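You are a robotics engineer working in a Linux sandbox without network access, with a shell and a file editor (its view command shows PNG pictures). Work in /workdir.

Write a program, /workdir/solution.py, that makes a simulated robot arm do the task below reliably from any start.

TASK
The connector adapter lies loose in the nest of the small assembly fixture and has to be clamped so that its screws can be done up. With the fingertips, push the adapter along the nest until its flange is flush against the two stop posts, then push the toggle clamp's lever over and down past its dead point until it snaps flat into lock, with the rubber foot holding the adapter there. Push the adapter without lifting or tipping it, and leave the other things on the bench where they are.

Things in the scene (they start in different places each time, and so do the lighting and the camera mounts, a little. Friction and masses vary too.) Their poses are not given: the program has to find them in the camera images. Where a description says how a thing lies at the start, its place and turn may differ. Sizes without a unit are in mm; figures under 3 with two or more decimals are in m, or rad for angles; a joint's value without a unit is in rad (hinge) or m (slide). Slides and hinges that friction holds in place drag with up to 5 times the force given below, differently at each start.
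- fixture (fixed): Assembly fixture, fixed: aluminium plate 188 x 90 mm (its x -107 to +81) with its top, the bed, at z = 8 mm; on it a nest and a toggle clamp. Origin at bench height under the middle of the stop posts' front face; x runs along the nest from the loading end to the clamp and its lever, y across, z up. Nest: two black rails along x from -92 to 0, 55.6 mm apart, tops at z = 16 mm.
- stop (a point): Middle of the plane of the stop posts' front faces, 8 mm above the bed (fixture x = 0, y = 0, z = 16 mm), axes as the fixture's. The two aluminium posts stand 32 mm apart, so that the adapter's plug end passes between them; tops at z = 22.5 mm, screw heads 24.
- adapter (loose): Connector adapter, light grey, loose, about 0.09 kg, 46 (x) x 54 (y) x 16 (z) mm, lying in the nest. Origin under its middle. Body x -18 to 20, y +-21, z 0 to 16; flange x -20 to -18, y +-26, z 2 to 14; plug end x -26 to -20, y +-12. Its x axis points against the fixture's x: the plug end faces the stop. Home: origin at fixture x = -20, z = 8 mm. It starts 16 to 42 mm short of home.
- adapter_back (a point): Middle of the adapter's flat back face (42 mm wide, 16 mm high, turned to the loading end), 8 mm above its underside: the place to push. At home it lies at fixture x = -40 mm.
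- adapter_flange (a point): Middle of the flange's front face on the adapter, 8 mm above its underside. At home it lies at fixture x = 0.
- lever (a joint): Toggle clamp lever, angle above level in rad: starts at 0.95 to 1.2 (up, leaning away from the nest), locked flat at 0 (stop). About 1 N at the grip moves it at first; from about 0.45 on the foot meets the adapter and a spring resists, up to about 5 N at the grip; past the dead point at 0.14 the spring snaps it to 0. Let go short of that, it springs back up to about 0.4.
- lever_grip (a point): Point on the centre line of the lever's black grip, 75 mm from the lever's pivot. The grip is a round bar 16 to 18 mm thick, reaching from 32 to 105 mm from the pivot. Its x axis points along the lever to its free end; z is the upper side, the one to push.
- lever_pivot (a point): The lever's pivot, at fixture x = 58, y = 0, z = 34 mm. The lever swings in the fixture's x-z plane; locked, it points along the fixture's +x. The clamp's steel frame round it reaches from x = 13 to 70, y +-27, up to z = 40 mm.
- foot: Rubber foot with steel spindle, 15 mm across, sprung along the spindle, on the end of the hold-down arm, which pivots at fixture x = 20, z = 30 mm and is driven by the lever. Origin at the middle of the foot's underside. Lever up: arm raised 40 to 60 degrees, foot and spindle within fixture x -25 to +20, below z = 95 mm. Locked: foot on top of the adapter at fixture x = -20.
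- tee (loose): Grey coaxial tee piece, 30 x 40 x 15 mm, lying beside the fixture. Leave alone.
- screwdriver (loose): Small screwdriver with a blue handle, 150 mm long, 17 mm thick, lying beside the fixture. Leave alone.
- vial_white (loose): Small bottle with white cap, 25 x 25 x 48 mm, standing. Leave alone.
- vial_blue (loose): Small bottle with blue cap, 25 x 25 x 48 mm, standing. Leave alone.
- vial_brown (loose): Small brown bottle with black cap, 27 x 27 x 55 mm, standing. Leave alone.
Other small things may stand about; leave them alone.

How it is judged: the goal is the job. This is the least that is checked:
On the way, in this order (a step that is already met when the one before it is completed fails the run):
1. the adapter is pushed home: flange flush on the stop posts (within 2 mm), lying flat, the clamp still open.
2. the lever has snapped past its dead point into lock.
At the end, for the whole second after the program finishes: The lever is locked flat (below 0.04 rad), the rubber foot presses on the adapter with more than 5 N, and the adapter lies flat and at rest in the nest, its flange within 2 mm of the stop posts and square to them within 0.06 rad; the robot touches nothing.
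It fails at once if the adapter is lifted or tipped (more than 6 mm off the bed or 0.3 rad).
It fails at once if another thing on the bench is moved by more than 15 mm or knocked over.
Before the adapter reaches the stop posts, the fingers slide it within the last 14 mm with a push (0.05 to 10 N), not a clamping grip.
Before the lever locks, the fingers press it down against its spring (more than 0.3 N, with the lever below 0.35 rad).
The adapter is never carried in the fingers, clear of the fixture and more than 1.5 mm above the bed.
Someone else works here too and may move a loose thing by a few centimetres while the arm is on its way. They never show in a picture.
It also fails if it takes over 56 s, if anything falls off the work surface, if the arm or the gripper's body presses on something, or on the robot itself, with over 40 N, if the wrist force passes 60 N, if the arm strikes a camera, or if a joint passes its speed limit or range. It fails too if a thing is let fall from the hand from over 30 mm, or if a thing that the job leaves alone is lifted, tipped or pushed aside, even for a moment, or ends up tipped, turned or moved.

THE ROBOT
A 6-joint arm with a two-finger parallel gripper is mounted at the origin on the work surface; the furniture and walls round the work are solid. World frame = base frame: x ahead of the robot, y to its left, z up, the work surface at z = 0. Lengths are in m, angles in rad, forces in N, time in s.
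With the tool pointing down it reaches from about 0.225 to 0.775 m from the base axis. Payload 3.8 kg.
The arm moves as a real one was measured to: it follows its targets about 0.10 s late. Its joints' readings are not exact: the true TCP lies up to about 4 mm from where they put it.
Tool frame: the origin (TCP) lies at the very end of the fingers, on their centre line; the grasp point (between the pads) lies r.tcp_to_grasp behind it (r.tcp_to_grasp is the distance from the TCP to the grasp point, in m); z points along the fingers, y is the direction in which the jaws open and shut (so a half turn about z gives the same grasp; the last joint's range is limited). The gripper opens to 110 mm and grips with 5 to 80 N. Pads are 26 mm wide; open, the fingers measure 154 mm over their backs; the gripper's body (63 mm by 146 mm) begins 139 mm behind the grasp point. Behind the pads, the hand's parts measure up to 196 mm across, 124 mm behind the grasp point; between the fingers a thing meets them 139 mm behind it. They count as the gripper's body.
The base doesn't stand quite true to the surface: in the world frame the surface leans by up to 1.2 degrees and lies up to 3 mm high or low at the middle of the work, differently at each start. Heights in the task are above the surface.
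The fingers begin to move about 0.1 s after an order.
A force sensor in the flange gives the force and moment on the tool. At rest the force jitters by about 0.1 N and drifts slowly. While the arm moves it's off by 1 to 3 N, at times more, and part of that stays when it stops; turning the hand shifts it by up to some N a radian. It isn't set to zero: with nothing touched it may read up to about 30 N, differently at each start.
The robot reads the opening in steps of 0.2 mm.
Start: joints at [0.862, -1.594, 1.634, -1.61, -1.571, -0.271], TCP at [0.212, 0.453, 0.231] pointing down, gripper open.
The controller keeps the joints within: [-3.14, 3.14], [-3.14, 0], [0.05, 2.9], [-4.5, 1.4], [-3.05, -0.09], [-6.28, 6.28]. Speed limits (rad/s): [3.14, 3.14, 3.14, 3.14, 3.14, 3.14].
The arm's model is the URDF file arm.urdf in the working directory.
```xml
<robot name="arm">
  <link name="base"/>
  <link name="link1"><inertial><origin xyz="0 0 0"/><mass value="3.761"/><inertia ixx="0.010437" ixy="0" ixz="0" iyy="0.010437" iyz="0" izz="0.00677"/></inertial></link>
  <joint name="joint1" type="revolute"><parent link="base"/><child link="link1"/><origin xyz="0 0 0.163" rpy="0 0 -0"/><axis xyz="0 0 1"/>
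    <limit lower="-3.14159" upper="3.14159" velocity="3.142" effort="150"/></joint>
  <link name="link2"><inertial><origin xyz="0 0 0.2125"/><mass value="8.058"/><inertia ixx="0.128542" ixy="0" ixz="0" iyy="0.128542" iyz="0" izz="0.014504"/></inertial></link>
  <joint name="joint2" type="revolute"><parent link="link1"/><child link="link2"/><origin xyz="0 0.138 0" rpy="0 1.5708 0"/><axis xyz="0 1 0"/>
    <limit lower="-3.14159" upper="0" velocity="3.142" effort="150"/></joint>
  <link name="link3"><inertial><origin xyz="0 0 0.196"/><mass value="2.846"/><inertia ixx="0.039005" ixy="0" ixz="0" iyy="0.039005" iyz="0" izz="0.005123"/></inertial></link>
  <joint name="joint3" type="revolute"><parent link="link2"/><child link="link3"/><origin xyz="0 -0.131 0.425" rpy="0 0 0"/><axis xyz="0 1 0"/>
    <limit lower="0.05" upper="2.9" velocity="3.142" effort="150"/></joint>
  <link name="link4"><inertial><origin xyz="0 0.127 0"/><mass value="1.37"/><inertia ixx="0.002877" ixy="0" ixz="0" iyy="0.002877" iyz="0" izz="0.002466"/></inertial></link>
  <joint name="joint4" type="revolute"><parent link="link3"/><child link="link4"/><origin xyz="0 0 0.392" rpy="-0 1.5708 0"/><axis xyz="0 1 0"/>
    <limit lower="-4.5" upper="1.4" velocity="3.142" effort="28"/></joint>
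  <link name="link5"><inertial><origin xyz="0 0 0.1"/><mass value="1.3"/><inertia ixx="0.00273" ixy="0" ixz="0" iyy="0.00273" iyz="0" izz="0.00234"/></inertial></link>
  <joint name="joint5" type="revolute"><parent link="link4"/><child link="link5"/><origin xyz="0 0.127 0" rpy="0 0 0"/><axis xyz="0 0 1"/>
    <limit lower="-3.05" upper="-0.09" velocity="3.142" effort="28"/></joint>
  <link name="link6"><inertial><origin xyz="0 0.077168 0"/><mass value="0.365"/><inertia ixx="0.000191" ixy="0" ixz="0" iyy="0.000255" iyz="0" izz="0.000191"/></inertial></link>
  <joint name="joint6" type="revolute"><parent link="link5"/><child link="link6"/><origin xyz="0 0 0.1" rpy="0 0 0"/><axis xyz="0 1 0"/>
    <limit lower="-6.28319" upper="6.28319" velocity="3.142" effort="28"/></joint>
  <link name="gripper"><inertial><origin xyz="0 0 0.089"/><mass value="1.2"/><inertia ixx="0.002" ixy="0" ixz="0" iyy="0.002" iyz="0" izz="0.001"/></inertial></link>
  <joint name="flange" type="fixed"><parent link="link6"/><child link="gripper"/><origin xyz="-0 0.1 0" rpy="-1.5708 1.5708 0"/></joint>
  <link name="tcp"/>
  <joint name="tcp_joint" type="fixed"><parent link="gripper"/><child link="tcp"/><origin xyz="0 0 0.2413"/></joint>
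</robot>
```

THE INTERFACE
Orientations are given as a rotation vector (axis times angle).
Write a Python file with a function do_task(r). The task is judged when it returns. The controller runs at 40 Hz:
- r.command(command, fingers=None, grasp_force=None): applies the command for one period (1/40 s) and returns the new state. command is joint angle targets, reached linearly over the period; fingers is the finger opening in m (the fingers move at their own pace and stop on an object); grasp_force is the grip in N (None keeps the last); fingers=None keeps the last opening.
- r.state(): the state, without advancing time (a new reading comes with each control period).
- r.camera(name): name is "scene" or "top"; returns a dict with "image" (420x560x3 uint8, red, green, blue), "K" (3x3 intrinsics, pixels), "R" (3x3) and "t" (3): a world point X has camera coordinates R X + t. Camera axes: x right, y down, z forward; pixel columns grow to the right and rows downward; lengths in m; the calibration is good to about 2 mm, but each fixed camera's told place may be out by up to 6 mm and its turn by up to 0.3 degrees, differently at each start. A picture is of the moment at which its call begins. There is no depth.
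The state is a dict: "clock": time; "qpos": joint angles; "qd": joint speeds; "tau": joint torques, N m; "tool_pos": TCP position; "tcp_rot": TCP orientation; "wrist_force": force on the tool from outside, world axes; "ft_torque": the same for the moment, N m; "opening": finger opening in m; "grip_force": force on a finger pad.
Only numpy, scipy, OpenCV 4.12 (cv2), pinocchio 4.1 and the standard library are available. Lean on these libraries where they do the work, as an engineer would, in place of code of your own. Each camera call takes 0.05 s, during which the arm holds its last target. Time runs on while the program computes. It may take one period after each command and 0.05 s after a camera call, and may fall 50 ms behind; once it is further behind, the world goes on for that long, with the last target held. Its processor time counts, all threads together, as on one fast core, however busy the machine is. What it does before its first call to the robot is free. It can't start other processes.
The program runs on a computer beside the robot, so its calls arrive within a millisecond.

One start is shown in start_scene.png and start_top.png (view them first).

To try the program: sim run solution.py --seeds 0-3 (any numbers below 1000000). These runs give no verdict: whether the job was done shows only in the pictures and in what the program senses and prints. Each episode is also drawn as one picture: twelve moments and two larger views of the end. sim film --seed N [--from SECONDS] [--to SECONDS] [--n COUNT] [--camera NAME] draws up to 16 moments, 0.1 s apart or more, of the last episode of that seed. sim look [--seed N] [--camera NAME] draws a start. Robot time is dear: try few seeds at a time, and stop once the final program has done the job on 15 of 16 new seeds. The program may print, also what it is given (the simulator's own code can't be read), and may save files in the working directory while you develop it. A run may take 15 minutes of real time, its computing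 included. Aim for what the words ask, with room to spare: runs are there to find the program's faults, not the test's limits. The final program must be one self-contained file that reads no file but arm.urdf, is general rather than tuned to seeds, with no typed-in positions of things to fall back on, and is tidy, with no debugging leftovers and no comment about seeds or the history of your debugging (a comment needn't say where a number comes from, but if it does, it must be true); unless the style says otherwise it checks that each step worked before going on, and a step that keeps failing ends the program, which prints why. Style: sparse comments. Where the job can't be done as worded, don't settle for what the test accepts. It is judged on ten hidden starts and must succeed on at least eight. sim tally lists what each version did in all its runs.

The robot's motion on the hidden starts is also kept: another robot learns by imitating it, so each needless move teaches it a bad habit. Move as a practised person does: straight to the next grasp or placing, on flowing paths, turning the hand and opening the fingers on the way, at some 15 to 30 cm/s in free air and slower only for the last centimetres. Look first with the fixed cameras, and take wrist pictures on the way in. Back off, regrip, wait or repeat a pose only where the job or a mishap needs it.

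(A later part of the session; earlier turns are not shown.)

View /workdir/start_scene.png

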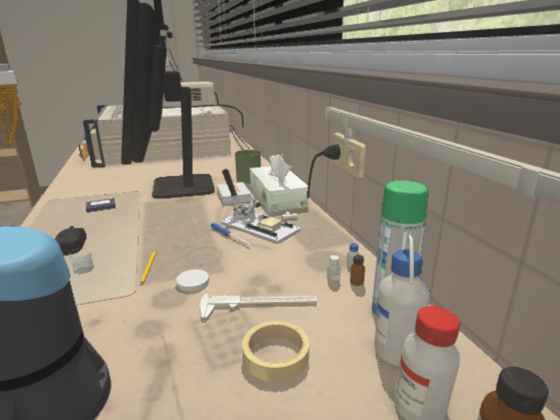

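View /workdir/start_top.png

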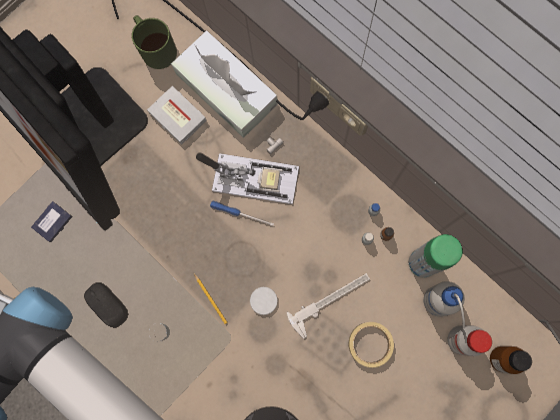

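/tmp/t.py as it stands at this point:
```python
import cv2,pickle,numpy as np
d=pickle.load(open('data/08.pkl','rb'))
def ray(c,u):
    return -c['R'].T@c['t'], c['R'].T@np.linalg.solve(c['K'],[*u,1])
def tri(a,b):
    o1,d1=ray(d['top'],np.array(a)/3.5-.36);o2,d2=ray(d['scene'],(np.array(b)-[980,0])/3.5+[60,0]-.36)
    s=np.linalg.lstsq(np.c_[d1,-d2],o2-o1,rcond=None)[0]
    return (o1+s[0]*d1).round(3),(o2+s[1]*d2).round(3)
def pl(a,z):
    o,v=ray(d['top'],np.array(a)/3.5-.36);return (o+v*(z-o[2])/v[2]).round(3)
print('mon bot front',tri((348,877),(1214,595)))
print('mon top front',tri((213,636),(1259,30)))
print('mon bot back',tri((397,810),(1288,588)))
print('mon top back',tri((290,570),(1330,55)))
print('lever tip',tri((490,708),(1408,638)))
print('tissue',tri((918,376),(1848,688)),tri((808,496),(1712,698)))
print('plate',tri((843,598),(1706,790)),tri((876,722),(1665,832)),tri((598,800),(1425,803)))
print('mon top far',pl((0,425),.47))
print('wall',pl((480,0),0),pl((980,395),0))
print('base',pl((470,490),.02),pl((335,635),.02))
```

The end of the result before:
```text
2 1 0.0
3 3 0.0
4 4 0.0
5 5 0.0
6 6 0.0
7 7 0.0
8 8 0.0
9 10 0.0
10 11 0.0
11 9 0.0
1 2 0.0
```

```bash
cd /workdir; python3 -c "
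import cv2,pickle,numpy as np
d=pickle.load(open('data/08.pkl','rb'))
a=d['top']['image'][0:420,200:560,::-1];b=d['scene']['image'][0:420,200:560,::-1]
g=lambda x:cv2.resize(((x/255.)**.6*255).astype('u1'),None,fx=2.75,fy=2.75,interpolation=cv2.INTER_CUBIC)
cv2.imwrite('/tmp/z.png',np.hstack([g(a),g(b)]))
"
```

View /tmp/z.png

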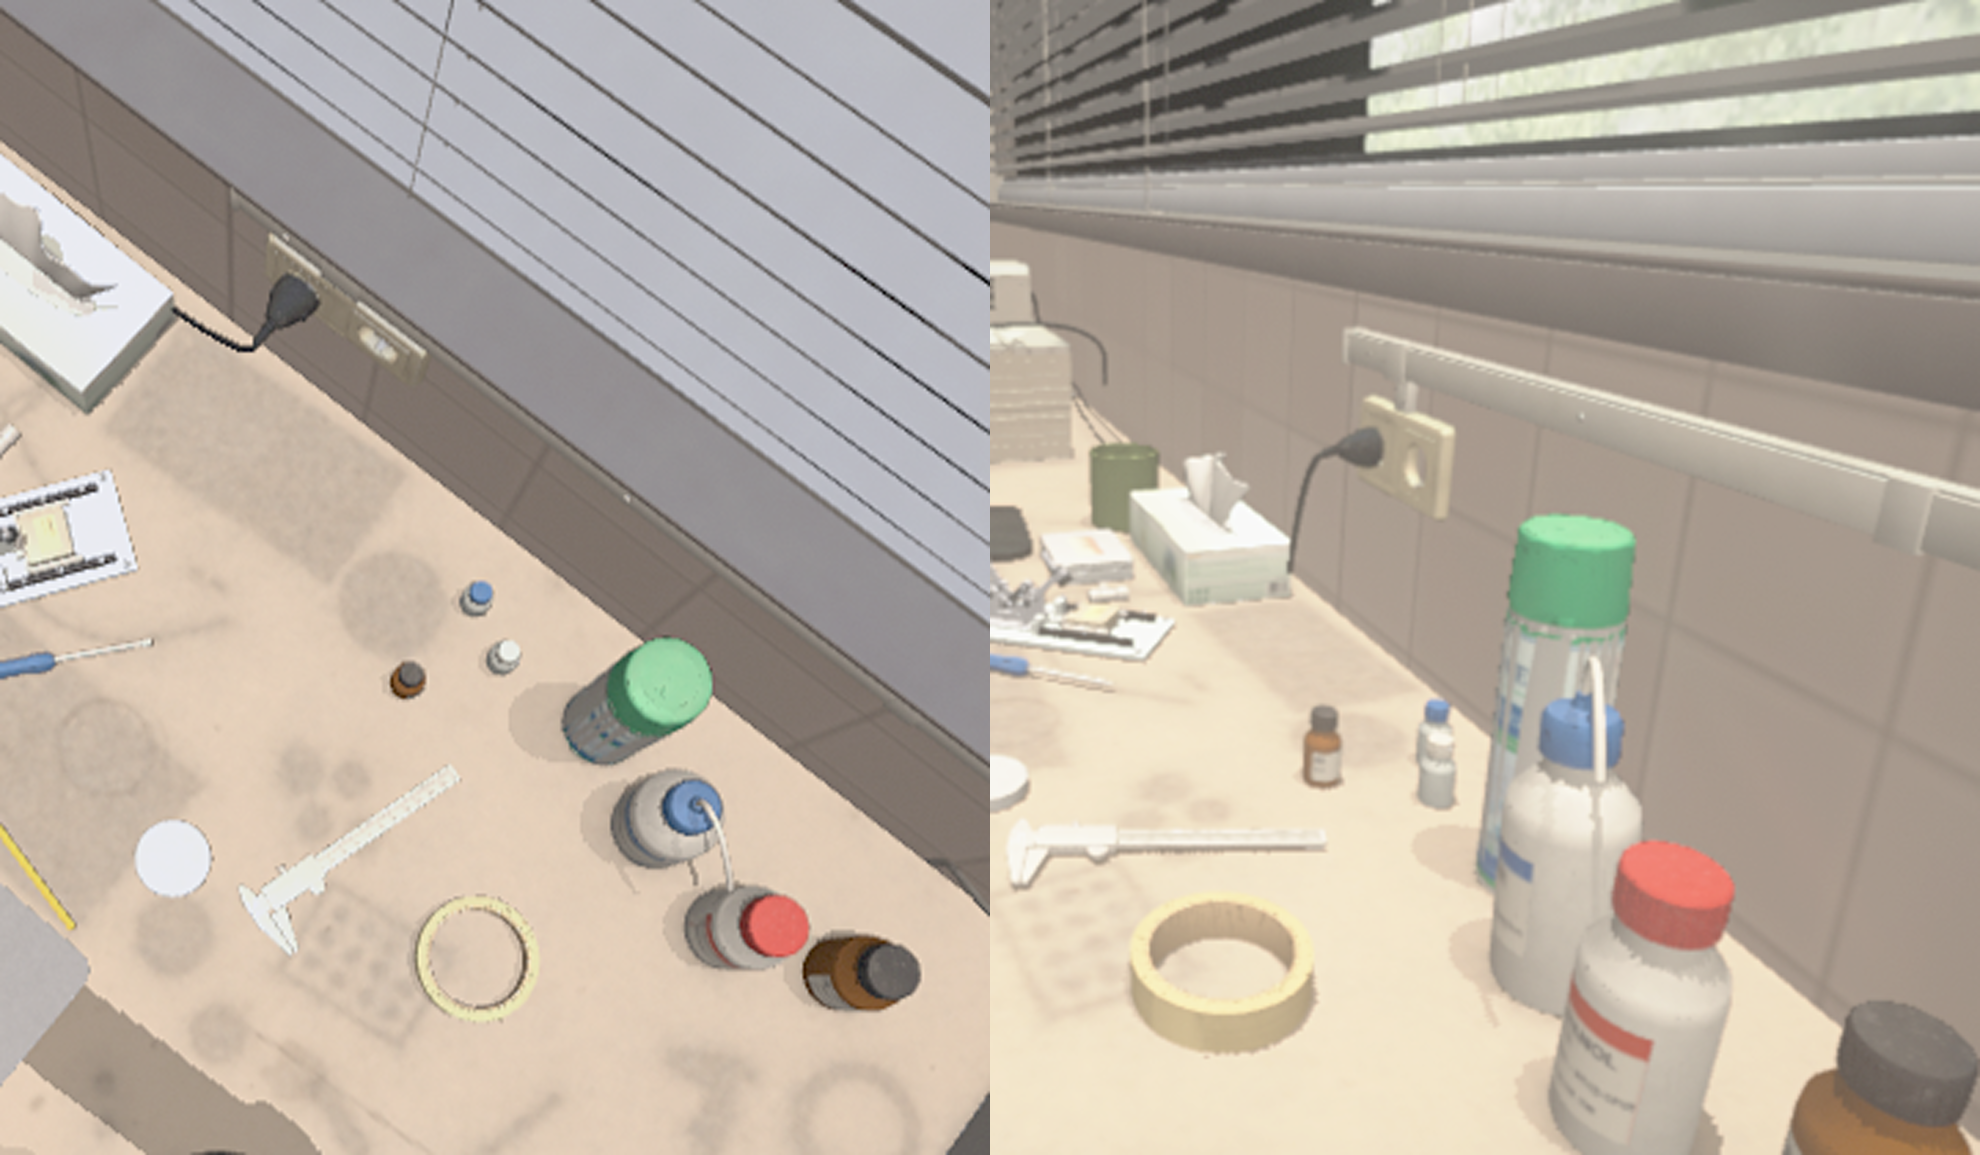

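```bash
cd /workdir; cat > /tmp/t.py <<'E'
import cv2,pickle,numpy as np
d=pickle.load(open('data/08.pkl','rb'))
def ray(c,u):
    return -c['R'].T@c['t'], c['R'].T@np.linalg.solve(c['K'],[*u,1])
T=lambda a:ray(d['top'],np.array(a)/2.75+[200,0]-.32)
S=lambda b:ray(d['scene'],(np.array(b)-[990,0])/2.75+[200,0]-.32)
def tri(a,b):
    o1,d1=T(a);o2,d2=S(b)
    s=np.linalg.lstsq(np.c_[d1,-d2],o2-o1,rcond=None)[0]
    return (o1+s[0]*d1).round(3),(o2+s[1]*d2).round(3)
def pl(a,z):
    o,v=T(a);return (o+v*(z-o[2])/v[2]).round(3)
def line(a1,a2,b1,b2):
    o,v1=T(a1);n=np.cross(v1,T(a2)[1])
    for b in(b1,b2):
        p,v=S(b);X=p+v*((o-p)@n)/(v@n);print('  ',X.round(3),'x-y',round(X[0]-X[1],3))
print('wall',pl((175,295),0),pl((985,910),0))
print('can',tri((667,682),(1575,535)))
print('plug',tri((258,340),(1325,455)))
print('socket',tri((425,350),(1450,425)))
print('sill');line((0,2),(988,775),(1200,225),(1978,270))
print('blind');line((160,0),(988,618),(1200,195),(1978,200))
E
python3 /tmp/t.py
```

```text
wall [ 0.778 -0.035  0.   ] [ 0.199 -0.632  0.   ]
can (array([ 0.374, -0.347,  0.225]), array([ 0.374, -0.346,  0.224]))
plug (array([ 0.665, -0.094,  0.178]), array([ 0.666, -0.095,  0.178]))
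socket (array([ 0.63 , -0.21 ,  0.224]), array([ 0.63 , -0.212,  0.224]))
sill
   [0.988 0.194 0.357] x-y 0.794
   [ 0.286 -0.484  0.374] x-y 0.769
blind
   [1.137 0.27  0.39 ] x-y 0.867
   [ 0.375 -0.49   0.399] x-y 0.865
```

```bash
cd /workdir; cat > peek.py <<'E'
import numpy as np, pinocchio as pin, pickle
from scipy.spatial.transform import Rotation as Rot
m=pin.buildModelFromUrdf('arm.urdf');dt=m.createData();F=m.getFrameId('tcp')
def ik(p,R,q):
    for _ in range(20):
        pin.framesForwardKinematics(m,dt,q);T=dt.oMf[F]
        e=np.r_[p-T.translation,pin.log3(R@T.rotation.T)]
        if abs(e).max()<1e-6:break
        q=q+np.linalg.solve(pin.computeFrameJacobian(m,dt,q,F,pin.LOCAL_WORLD_ALIGNED),e)
    return q
def do_task(r):
    s=r.state();q=s['qpos'];p=s['tool_pos'];R=Rot.from_rotvec(s['tcp_rot']).as_matrix();out=[];log=[]
    print(R.round(2))
    def go(p1,yaw,T):
        nonlocal p,R,q
        n=int(T*40)
        for i in range(1,n+1):
            u=i/n;u=u**3*(10-15*u+6*u*u)
            q=ik(p+(p1-p)*u,Rot.from_rotvec([0,0,yaw*u]).as_matrix()@R,q);s=r.command(q,0.0);log.append((q,s))
        p=np.array(p1);R=Rot.from_rotvec([0,0,yaw]).as_matrix()@R
        for i in range(10):s=r.command(q);log.append((q,s))
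        out.append((s,r.camera('scene'),r.camera('top')));print(s['opening'],R.round(2))
    go(np.array([.36,.1,.2]),-.6,1.6)
    go(np.array([.27,-.13,.08]),-.0,1.3)
    go(np.array([.27,-.13,.08]),-1.57,1.3)
    pickle.dump((out,log),open('peek.pkl','wb'))
E
sim run peek.py --seeds 8; python3 -c "
import cv2,pickle,numpy as np
o,l=pickle.load(open('peek.pkl','rb'))
g=lambda x:cv2.resize(((x[...,::-1]/255.)**.6*255).astype('u1'),None,fx=3.5,fy=3.5,interpolation=cv2.INTER_CUBIC)
cv2.imwrite('/tmp/z.png',np.hstack([g(x[1]['image'][0:300,150:410]) for x in o[1:]]))
for q,s in l[::4]:print(round(s['clock'],2),s['wrist_force'].round(1),s['opening'])
"
```

View /tmp/z.png

```text
seed 8: ran (6.55 s)
  peaks (forces smoothed over 0.04 s; joint_speed as a share of its limit): {'wrist_N': 1.43, 'joint_speed': 0.7}
  printed:
    [[-0.42 -0.91  0.  ]
     [-0.91  0.42  0.  ]
     [-0.   -0.   -1.  ]]
    0.000394 [[-0.86 -0.51  0.  ]
     [-0.51  0.86 -0.  ]
     [-0.   -0.   -1.  ]]
    0.000394 [[-0.86 -0.51  0.  ]
     [-0.51  0.86 -0.  ]
     [-0.   -0.   -1.  ]]
    0.000394 [[-0.51  0.86 -0.  ]
     [ 0.86  0.51 -0.  ]
     [-0.   -0.   -1.  ]]
seed 8 drawn, picture: /workdir/pics/film_13_8.png
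1 run
0.03 [-0.1  0.   5.4] 0.11051699999999999
0.12 [-0.3  0.   6.1] 0.10756199999999999
0.23 [-0.6  1.7  5.5] 0.07486
0.33 [-0.2  1.5  6. ] 0.034081
0.42 [-0.9  2.7  5.7] 0.004925
0.53 [-0.1  2.7  4.9] 0.0005909999999999999
0.62 [-1.1  3.4  5.8] 0.000394
0.72 [-0.9  2.9  5.1] 0.000394
0.82 [0.5 2.7 4.4] 0.000394
0.93 [-0.7  2.9  4.3] 0.000394
1.02 [1.  0.7 4.8] 0.000394
1.12 [-1.4  1.9  5.3] 0.000394
1.23 [-0.6  1.4  4.8] 0.000394
1.32 [-0.4  1.4  6.1] 0.000394
1.43 [-2.   1.2  5.1] 0.000394
1.52 [-1.5  2.2  5.4] 0.000394
1.62 [-1.4  3.3  5.3] 0.000394
1.73 [-1.8  3.5  5.9] 0.000394
1.82 [-1.7  3.5  5.7] 0.000394
2.02 [-1.7  3.5  6.1] 0.000394
2.12 [-1.1  4.1  5.8] 0.000394
2.23 [-0.9  4.2  6. ] 0.000394
2.33 [-0.5  3.9  6.6] 0.000394
2.42 [-0.5  4.3  5.6] 0.000394
2.52 [-1.3  3.7  5.2] 0.000394
2.62 [-1.2  2.2  4.3] 0.000394
2.73 [-2.6  3.2  5. ] 0.000394
2.83 [-1.2  2.   5.3] 0.000394
2.92 [-2.2  2.1  3.9] 0.000394
3.02 [-3.2  1.1  5.2] 0.000394
3.12 [-2.3  1.2  5. ] 0.000394
3.23 [-1.5  1.7  5. ] 0.000394
3.33 [-1.   2.2  5.1] 0.000394
3.42 [-1.6  2.4  5.4] 0.000394
3.62 [-1.5  2.7  5.2] 0.000394
3.73 [-1.5  2.6  5.8] 0.000394
3.83 [-1.1  2.8  5.1] 0.000394
3.92 [-0.7  3.4  4.9] 0.000394
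4.03 [-2.2  4.1  5.4] 0.000394
4.12 [-1.6  4.4  5.3] 0.000394
4.22 [-2.   5.4  6.1] 0.000394
4.33 [-1.4  5.9  5.3] 0.000394
4.42 [-1.   6.6  5.3] 0.000394
4.53 [-1.1  8.   5. ] 0.000394
4.62 [0.5 8.  5.9] 0.000394
4.72 [0.3 8.7 4.5] 0.000394
4.83 [1.2 9.1 5.4] 0.000394
4.92 [1.  8.9 5.9] 0.000394
5.03 [1.  8.5 6. ] 0.000394
5.12 [0.8 8.7 6. ] 0.000394
```

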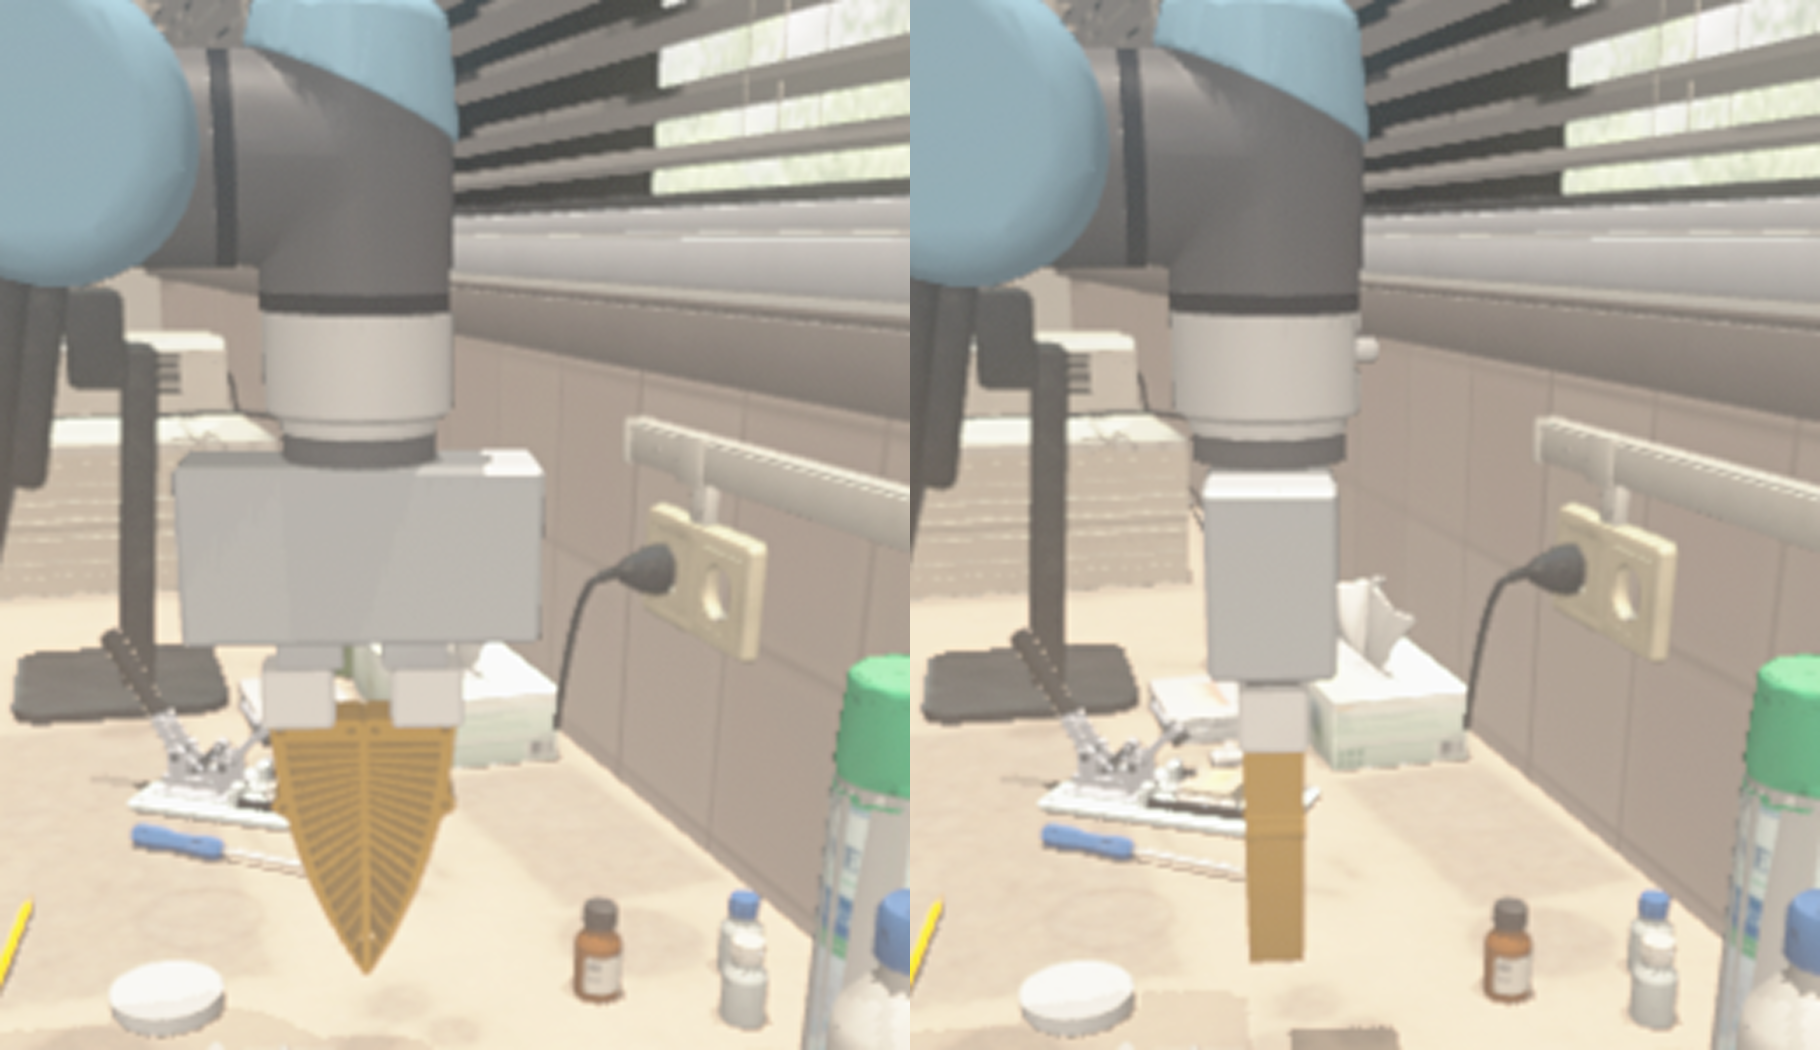

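```bash
cd /workdir; cat > vis.py <<'E'
import cv2, numpy as np
from scipy.optimize import minimize
BED=.008
def rz(a): return np.array([[np.cos(a),-np.sin(a),0],[np.sin(a),np.cos(a),0],[0,0,1]])
def project(cam,X):
    u=(X@cam['R'].T+cam['t'])@cam['K'].T
    return u[...,:2]/u[...,2:]
def sample(cam,X,img=None):
    u=project(cam,X).astype(np.float32)
    img=cam['image'].astype(np.float32) if img is None else img
    return cv2.remap(img,u,None,cv2.INTER_LINEAR,borderMode=cv2.BORDER_REPLICATE)
def grid(xs,ys,z):
    x,y=np.meshgrid(xs,ys,indexing='ij');return np.stack([x,y,np.full_like(x,z)],-1)
def coarse(cam):
    step=.004
    xs,ys=np.arange(.1,.9,step),np.arange(-.55,.55,step)
    blue=cv2.GaussianBlur(cam['image'][...,2].astype(np.float32),(0,0),.8)
    plan=sample(cam,grid(xs,ys,BED),blue)
    t=np.arange(-32,33)*step;G=grid(t,t,0);best=(-1,)
    for yaw in np.radians(np.arange(0,360,5)):
        x,y,_=np.moveaxis(G@rz(yaw),-1,0);x=x-.013
        plate=(abs(x+.013)<.094)&(abs(y)<.045)
        ring=(abs(x+.013)<.106)&(abs(y)<.057)&~plate
        rails=(abs(x+.046)<.046)&(abs(abs(y)-.032)<.004)
        bright=plate&~rails&((abs(y)>.027)|(x<-.085))
        T=bright/bright.sum()-.6*ring/ring.sum()-.4*rails/rails.sum()
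        s=cv2.matchTemplate(plan,T.astype(np.float32),cv2.TM_CCORR)
        i,j=np.unravel_index(s.argmax(),s.shape)
        if s[i,j]>best[0]:best=(s[i,j],np.r_[xs[i+32]+.013*np.cos(yaw),ys[j+32]+.013*np.sin(yaw),0,yaw])
    return best
def world(p,X): return X@rz(p[3]).T+p[:3]
E
cat > /tmp/t.py <<'E'
import sys;sys.path.insert(0,'.')
from vis import *
import pickle,time
out=[];P=[]
for i in range(12):
    d=pickle.load(open(f'data/{i:02d}.pkl','rb'));t=time.process_time();s,p=coarse(d['top']);print(i,round(s,1),p.round(3),round(np.degrees(p[3])),time.process_time()-t);P.append(p)
    G=world(p,grid(np.arange(-.13,.11,.0005),np.arange(-.06,.06,.0005),BED))
    out.append(np.hstack([sample(d[k],G).transpose(1,0,2)[::-1,:,::-1] for k in('top','scene')]))
np.save('/tmp/P.npy',P)
cv2.imwrite('/tmp/z.png',np.vstack([np.hstack(out[i:i+2]) for i in range(0,12,2)]))
E
python3 /tmp/t.py
```

View /tmp/z.png

```text
0 91.5 [ 0.548 -0.062  0.     1.222] 70 0.05578315800000011
1 77.2 [ 0.548 -0.034  0.     1.222] 70 0.052258651000000045
2 63.5 [0.529 0.043 0.    1.833] 105 0.050739427000000115
3 73.0 [0.547 0.031 0.    1.658] 95 0.05014005700000013
4 76.1 [ 0.552 -0.062  0.     1.222] 70 0.050118126000000096
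5 79.9 [ 0.478 -0.013  0.     1.396] 80 0.04670204
6 60.3 [0.537 0.103 0.    1.484] 85 0.04955116500000001
7 76.4 [ 0.582 -0.033  0.     1.396] 80 0.04693274000000014
8 87.4 [0.566 0.131 0.    1.745] 100 0.04790127099999997
9 71.0 [ 0.468 -0.086  0.     1.222] 70 0.046156368999999975
10 83.5 [ 0.49  -0.117  0.     1.745] 100 0.044982196999999946
11 83.6 [ 0.503 -0.105  0.     1.309] 75 0.04516668700000004
[ WARN:0@1.148] global loadsave.cpp:1063 imwrite_ Unsupported depth image for selected encoder is fallbacked to CV_8U.
```

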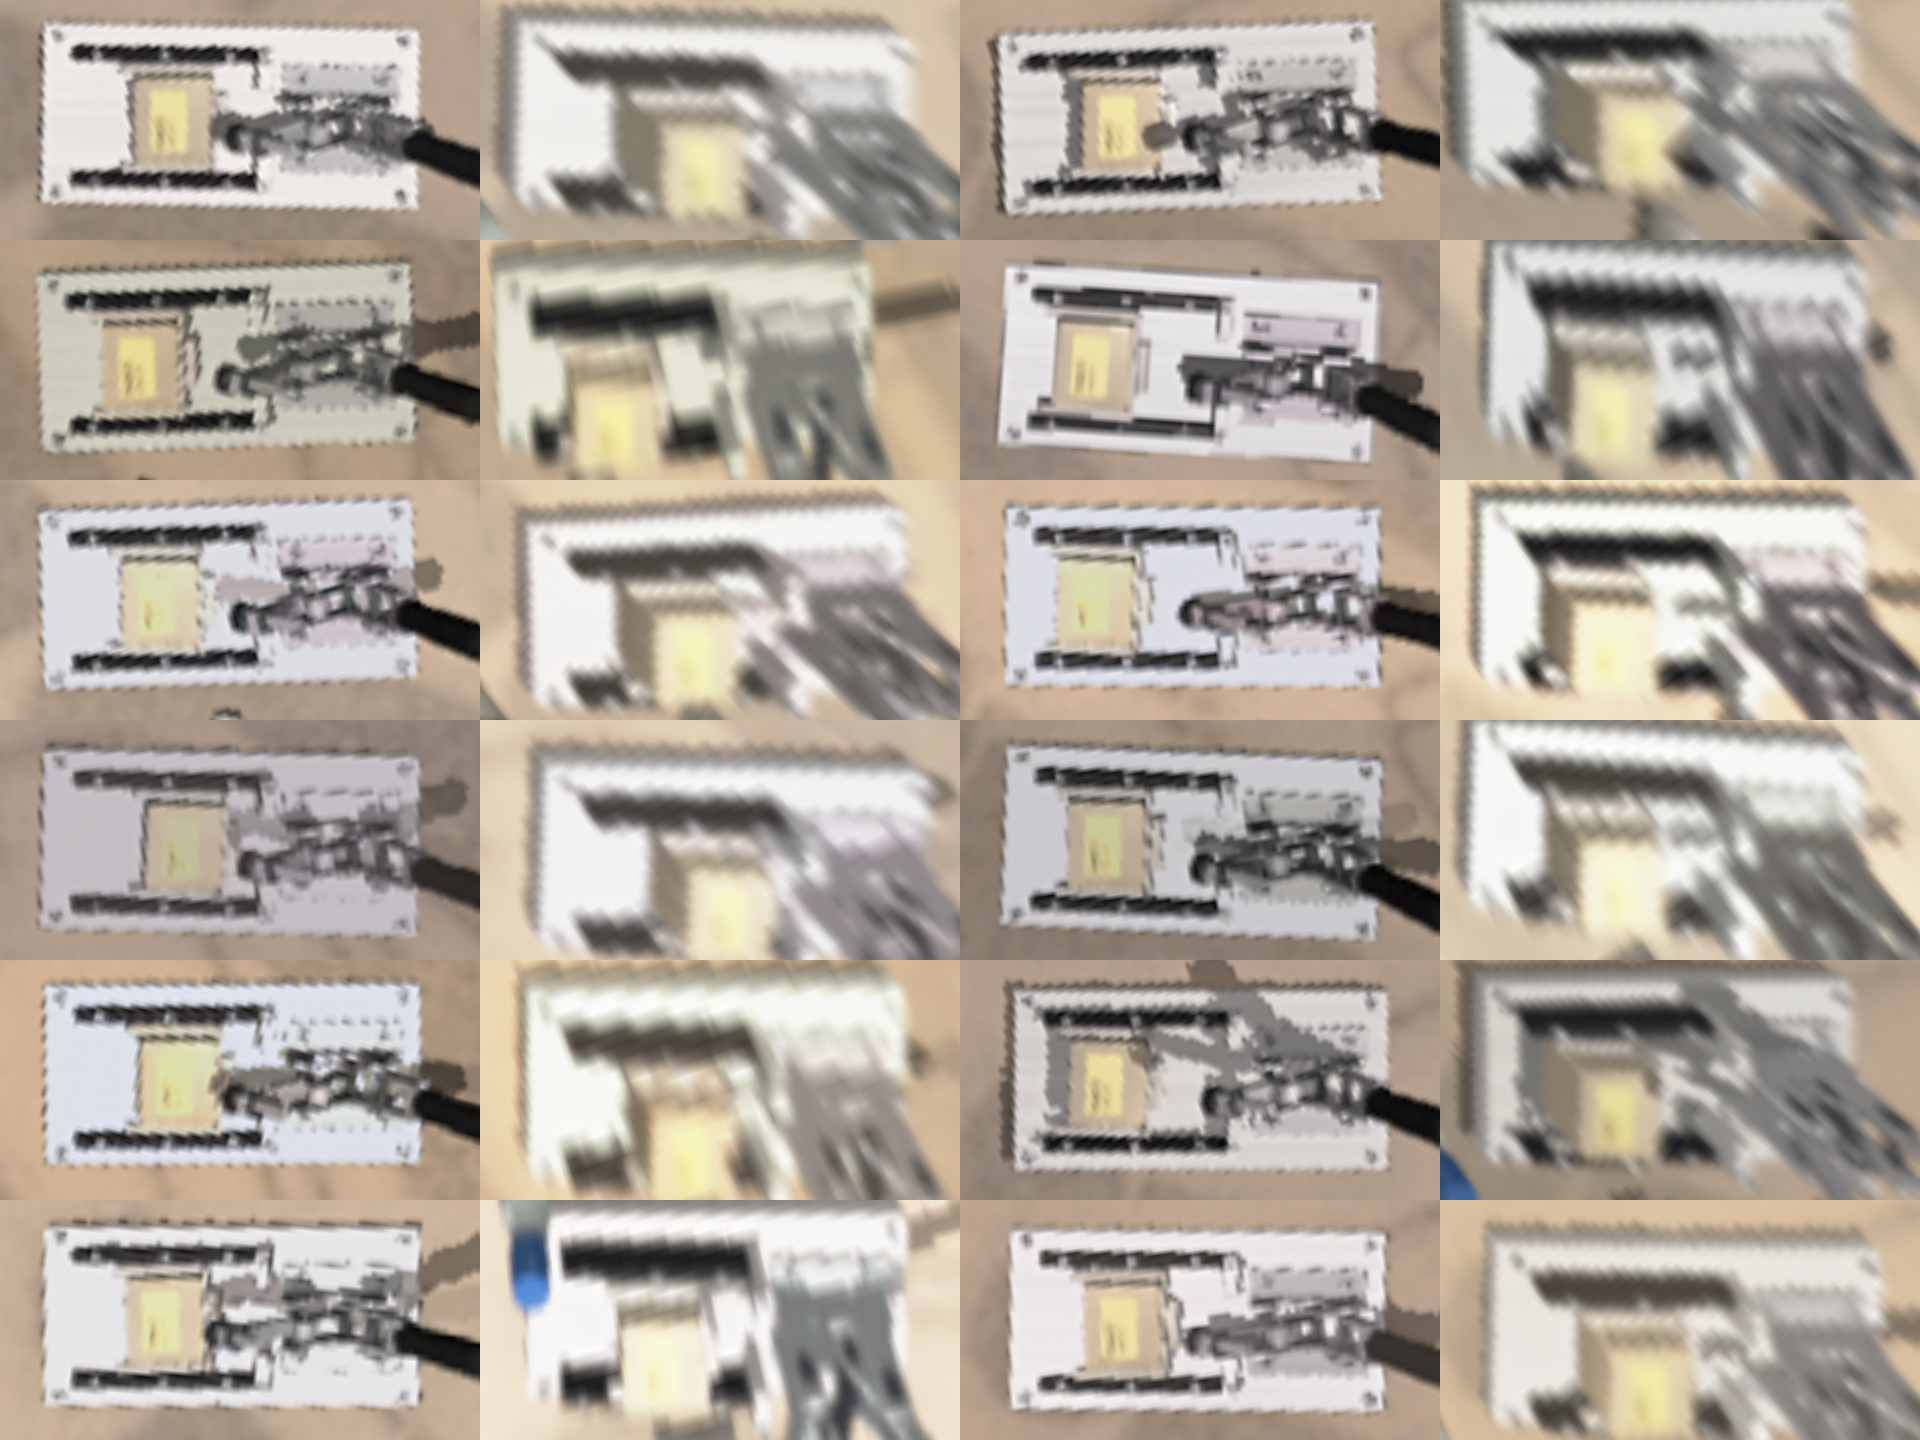

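```bash
cd /workdir; cat > head.py <<'E'
"""Push the adapter home against the stop posts, then lock the toggle clamp."""
from collections import deque

import cv2
import numpy as np
import pinocchio as pin
from scipy.interpolate import BPoly
from scipy.optimize import minimize
from scipy.spatial.transform import Rotation, Slerp

DT = 1 / 40

# Fixture frame, metres.
BED = 0.008
PLATE_X, PLATE_Y = (-0.107, 0.081), 0.045
RAIL_X, RAIL_Y, RAIL_TOP = (-0.092, 0.0), 0.032, 0.016
ADAPTER_TOP, ADAPTER_BODY, HOME = 0.024, 0.038, -0.040
PIVOT = np.array([0.058, 0.0, 0.034])
GRIP_RADIUS = 0.0085


class Failure(Exception):
    pass


def turn(axis, angle):
    return Rotation.from_euler(axis, angle).as_matrix()


def grid(xs, ys, zs):
    return np.stack(np.meshgrid(xs, ys, zs, indexing="ij"), -1).reshape(-1, 3)


def on_lever(angle, along, above=0.0):
    c, s = np.cos(angle), np.sin(angle)
    return PIVOT + np.stack(np.broadcast_arrays(along * c - above * s, 0.0, along * s + above * c), -1)


class Frame:
    def __init__(self, origin, yaw):
        self.origin, self.yaw, self.R = np.asarray(origin, float), yaw, turn("z", yaw)

    def world(self, points):
        return np.asarray(points) @ self.R.T + self.origin

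    def local(self, points):
        return (points - self.origin) @ self.R


# ---------------------------------------------------------------- seeing

class Picture:
    def __init__(self, shot):
        self.K, self.R, self.t = shot["K"], shot["R"], shot["t"]
        self.centre = -self.R.T @ self.t
        rgb = shot["image"].astype(np.float32)
        self.blue = cv2.GaussianBlur(rgb[..., 2], (0, 0), 0.7)
        self.yellow = (rgb[..., 1] - rgb[..., 2]) / (rgb[..., 1] + 20)

    def sample(self, channel, points):
        pixel = (points @ self.R.T + self.t) @ self.K.T
        pixel = (pixel[..., :2] / pixel[..., 2:]).astype(np.float32)
        values = cv2.remap(channel, pixel.reshape(-1, *pixel.shape[-2:]), None,
                           cv2.INTER_LINEAR, borderMode=cv2.BORDER_REPLICATE)
        return values.reshape(points.shape[:-1])


def search_fixture(top):
    """Best match of a bright plate with two black rails in a plan view of the bench."""
    step, half, middle = 0.004, 32, np.mean(PLATE_X)
    xs, ys = np.arange(0.1, 0.9, step), np.arange(-0.55, 0.55, step)
    plan = top.sample(top.blue, grid(xs, ys, [BED]).reshape(len(xs), len(ys), 3))
    span = np.arange(-half, half + 1) * step
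    patch = grid(span, span, [0.0]).reshape(len(span), len(span), 3)
    matches = []
    for yaw in np.radians(np.arange(0, 360, 5)):
        x, y, _ = np.moveaxis(patch @ turn("z", yaw), -1, 0)
        outside = np.maximum(abs(x) - np.ptp(PLATE_X) / 2, abs(y) - PLATE_Y)
        x = x + middle
        rails = (x > RAIL_X[0]) & (x < RAIL_X[1]) & (abs(abs(y) - RAIL_Y) < 0.004)
        bare = (outside < 0) & ~rails & ((abs(y) > 0.027) | (x < -0.085))
        bench = (outside > 0) & (outside < 0.012)
        template = bare / bare.sum() - 0.6 * bench / bench.sum() - 0.4 * rails / rails.sum()
        score = cv2.matchTemplate(plan, template.astype(np.float32), cv2.TM_CCORR)
        i, j = np.unravel_index(score.argmax(), score.shape)
        matches.append((score[i, j], xs[i + half], ys[j + half], yaw))
    _, x, y, yaw = max(matches)
    return Frame(Frame([x, y, 0], yaw).world([-middle, 0, 0]), yaw)


def contrast_pairs(gap):
    """Pairs of fixture points, the first brighter than the second, along the plate's rim and rails."""
    def rim(out):
        sides = grid(np.linspace(-0.1, 0.07, 30), [-PLATE_Y - out, PLATE_Y + out], [BED])
        ends = grid([PLATE_X[0] - out, PLATE_X[1] + out], np.linspace(-0.04, 0.04, 24), [BED])
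        return np.vstack([sides, ends])

    xs = np.linspace(-0.087, -0.005, 20)
    beside = grid(xs, [-0.041, 0.041], [BED])
    rails = grid(xs, [-RAIL_Y, RAIL_Y], [RAIL_TOP - 0.002])
    return np.stack([np.vstack([rim(-gap), beside]), np.vstack([rim(gap), rails])])


def fit_fixture(picture, guess, free_yaw):
    """The fixture as this camera sees it, at the guess's height, and the contrast of the fit."""
    pairs = contrast_pairs(0.0025)

    def frame(v):
        return Frame(guess.world([v[0], v[1], 0]), guess.yaw + free_yaw * v[2] * 10)

    def contrast(points):
        values = picture.sample(picture.blue, points)
        bright, dark = values[..., 0, :], values[..., 1, :]
        return np.tanh(4 * (bright - dark) / (bright + dark + 1)).mean(-1)

    shifts = grid(np.arange(-0.016, 0.017, 0.002), np.arange(-0.03, 0.031, 0.002), [0.0])
    best = shifts[contrast(guess.world(pairs + shifts[:, None, None])).argmax()]
    fit = minimize(lambda v: -contrast(frame(v).world(pairs)), best, method="Nelder-Mead",
                   options=dict(initial_simplex=best + 0.002 * np.eye(4, 3), xatol=1e-4, fatol=1e-3))
    return frame(fit.x), -fit.fun


def triangulate(sightings):
    """Weighted meeting point of the cameras' sight lines and the bench plane."""
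    weight = np.diag([0, 0, 0.002 ** -2])
    total = np.zeros(3)
    for picture, frame, spread in sightings:
        ray = frame.origin - picture.centre
        across = (np.eye(3) - np.outer(ray, ray) / (ray @ ray)) / spread ** 2
        weight += across
        total += across @ frame.origin
    return np.linalg.solve(weight, total)


def find_adapter(picture, frame):
    """Fixture x of the adapter's back face, from its tint against the bare metal, and the contrast."""
    ys = np.linspace(-0.012, 0.012, 7)
    body = grid(np.linspace(0.001, ADAPTER_BODY - 0.001, 19), ys, [ADAPTER_TOP])
    back = grid([0.001], ys, [0.012, 0.016, 0.020])
    bed = grid([-0.002, -0.004, -0.006], ys, [BED])
    xs = np.arange(-0.104, HOME + 0.008, 0.0005)
    shifts = grid(xs, [0.0], [0.0])[:, None]

    def tint(points):
        return picture.sample(picture.yellow, frame.world(points + shifts)).mean(1)

    score = 0.6 * tint(body) + 0.4 * tint(back) - tint(bed)
    return xs[score.argmax()], score.max()


def find_lever(views):
    """Lever angle at which a dark bar shows best against what lies beside it."""
    angles = np.arange(-0.1, 1.35, 0.01)
    axis = on_lever(angles[:, None], np.linspace(0.045, 0.1, 12))
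    score = 0
    for picture, frame in views:
        bar = frame.world(axis)
        side = np.cross(bar[:, -1:] - bar[:, :1], bar - picture.centre)
        side *= 1.6 * GRIP_RADIUS / np.linalg.norm(side, axis=-1, keepdims=True)
        dark, left, right = (picture.sample(picture.blue, bar + k * side) for k in (0, -1, 1))
        score = score + (1 - 2 * (dark + 10) / (left + right + 20)).clip(0).mean(1)
    return angles[score.argmax()], score.max() / len(views)
E
cat > /tmp/t.py <<'E'
import sys;sys.path.insert(0,'.')
from head import *
import pickle,time,glob
out=[];np.set_printoptions(suppress=True,precision=1);E=[]
for f in sorted(glob.glob('data/*.pkl')):
    d=pickle.load(open(f,'rb'));t=time.process_time();T,S=Picture(d['top']),Picture(d['scene'])
    a,ca=fit_fixture(T,search_fixture(T),True);b,cb=fit_fixture(S,a,False)
    o=triangulate([(T,a,.004),(S,b,.003)])
    A=[find_adapter(T,a),find_adapter(S,b)];L=[find_lever(v) for v in([(T,a)],[(S,b)],[(T,a),(S,b)])]
    print(f[5:7],'%.2f %.2f yaw %.1f'%(ca,cb,np.degrees(a.yaw)),a.local(b.origin)*1e3,a.local(o)*1e3,' '.join('%.1f(%.2f)'%(x*1e3,s) for x,s in A),' '.join('%.2f(%.2f)'%x for x in L),'%.2f'%(time.process_time()-t))
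    row=[]
    for k,P,F,ad in(('top',T,a,A[0]),('scene',S,b,A[1])):
        pr=lambda X:(lambda u:u[:,:2]/u[:,2:])((F.world(X)@P.R.T+P.t)@P.K.T)
        c=(pr(np.array([[.0,0,.03]]))[0]-[60,40]).astype(int);im=cv2.resize(d[k]['image'][c[1]:c[1]+80,c[0]:c[0]+120,::-1],None,fx=4,fy=4,interpolation=cv2.INTER_CUBIC)
        for X in(grid(PLATE_X,[-.045,.045],[BED])[[0,1,3,2]],grid([ad[0],ad[0]+.038],[-.021,.021],[.024])[[0,1,3,2]],on_lever(L[2][0],np.array([0,.105]))):
            cv2.polylines(im,[np.round((pr(X)-c+.5)*4-.5).astype(np.int32)],True,(0,0,255))
        row.append(im)
    out.append(np.hstack(row))
cv2.imwrite('/tmp/z.png',np.vstack([np.hstack(out[i:i+2]) for i in range(0,12,2)]))
E
OMP_NUM_THREADS=1 python3 /tmp/t.py
```

View /tmp/z.png

```text
00 0.79 0.32 yaw 69.1 [-4.1 -0.7  0. ] [-1.7 -1.3 -0.3] -61.0(0.14) -59.5(0.14) 1.21(0.79) 1.12(0.57) 1.14(0.67) 0.11
01 0.78 0.34 yaw 72.1 [-7.9 14.5  0. ] [ 0.2  4.3 -1.4] -66.5(0.15) -66.5(0.15) 1.15(0.84) 1.03(0.68) 1.12(0.76) 0.09
02 0.68 0.34 yaw 106.7 [-9.8  5.5  0. ] [-5.3 -0.  -0.8] -74.0(0.12) -74.5(0.13) 1.23(0.76) 1.19(0.57) 1.20(0.67) 0.09
03 0.74 0.40 yaw 92.2 [ 4.5 11.8  0. ] [ 4.7  4.3 -0.6] -79.5(0.14) -79.5(0.13) 1.18(0.73) 1.18(0.66) 1.18(0.70) 0.08
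04 0.69 0.34 yaw 71.9 [ 4.1 -5.9  0. ] [ 0.5 -1.5  0.7] -65.5(0.16) -66.0(0.14) 1.28(0.85) 1.15(0.57) 1.17(0.70) 0.09
05 0.69 0.36 yaw 79.6 [-1.8  2.1  0. ] [-0.3  0.4 -0.3] -80.0(0.19) -81.0(0.13) 0.96(0.75) 0.97(0.73) 0.97(0.74) 0.09
06 0.69 0.29 yaw 83.8 [ 9.  -5.3  0. ] [2.7 0.  0.9] -56.5(0.13) -55.0(0.12) 1.27(0.62) 1.12(0.28) 1.12(0.45) 0.09
07 0.77 0.32 yaw 77.5 [-6.8 10.5  0. ] [-0.5  2.  -1.1] -74.0(0.16) -74.0(0.11) 1.20(0.82) 1.17(0.54) 1.19(0.68) 0.08
08 0.77 0.38 yaw 100.3 [0.8 0.9 0. ] [ 0.6  0.4 -0. ] -60.0(0.21) -61.5(0.13) 1.11(0.75) 1.30(0.21) 0.99(0.45) 0.08
09 0.76 0.35 yaw 70.1 [-8.5  7.7  0. ] [-2.   1.5 -1.1] -78.0(0.14) -76.0(0.14) 1.26(0.84) 1.16(0.66) 1.21(0.74) 0.08
10 0.72 0.30 yaw 99.6 [ 3.3 10.9  0. ] [ 3.   3.  -0.9] -64.5(0.14) -99.5(0.34) 1.09(0.80) 0.99(0.72) 0.99(0.76) 0.10
11 0.76 0.30 yaw 74.5 [ 1.3 -6.7  0. ] [-0.8 -2.2  0.5] -68.5(0.15) -66.5(0.16) 1.23(0.58) 1.06(0.52) 1.09(0.53) 0.10
```

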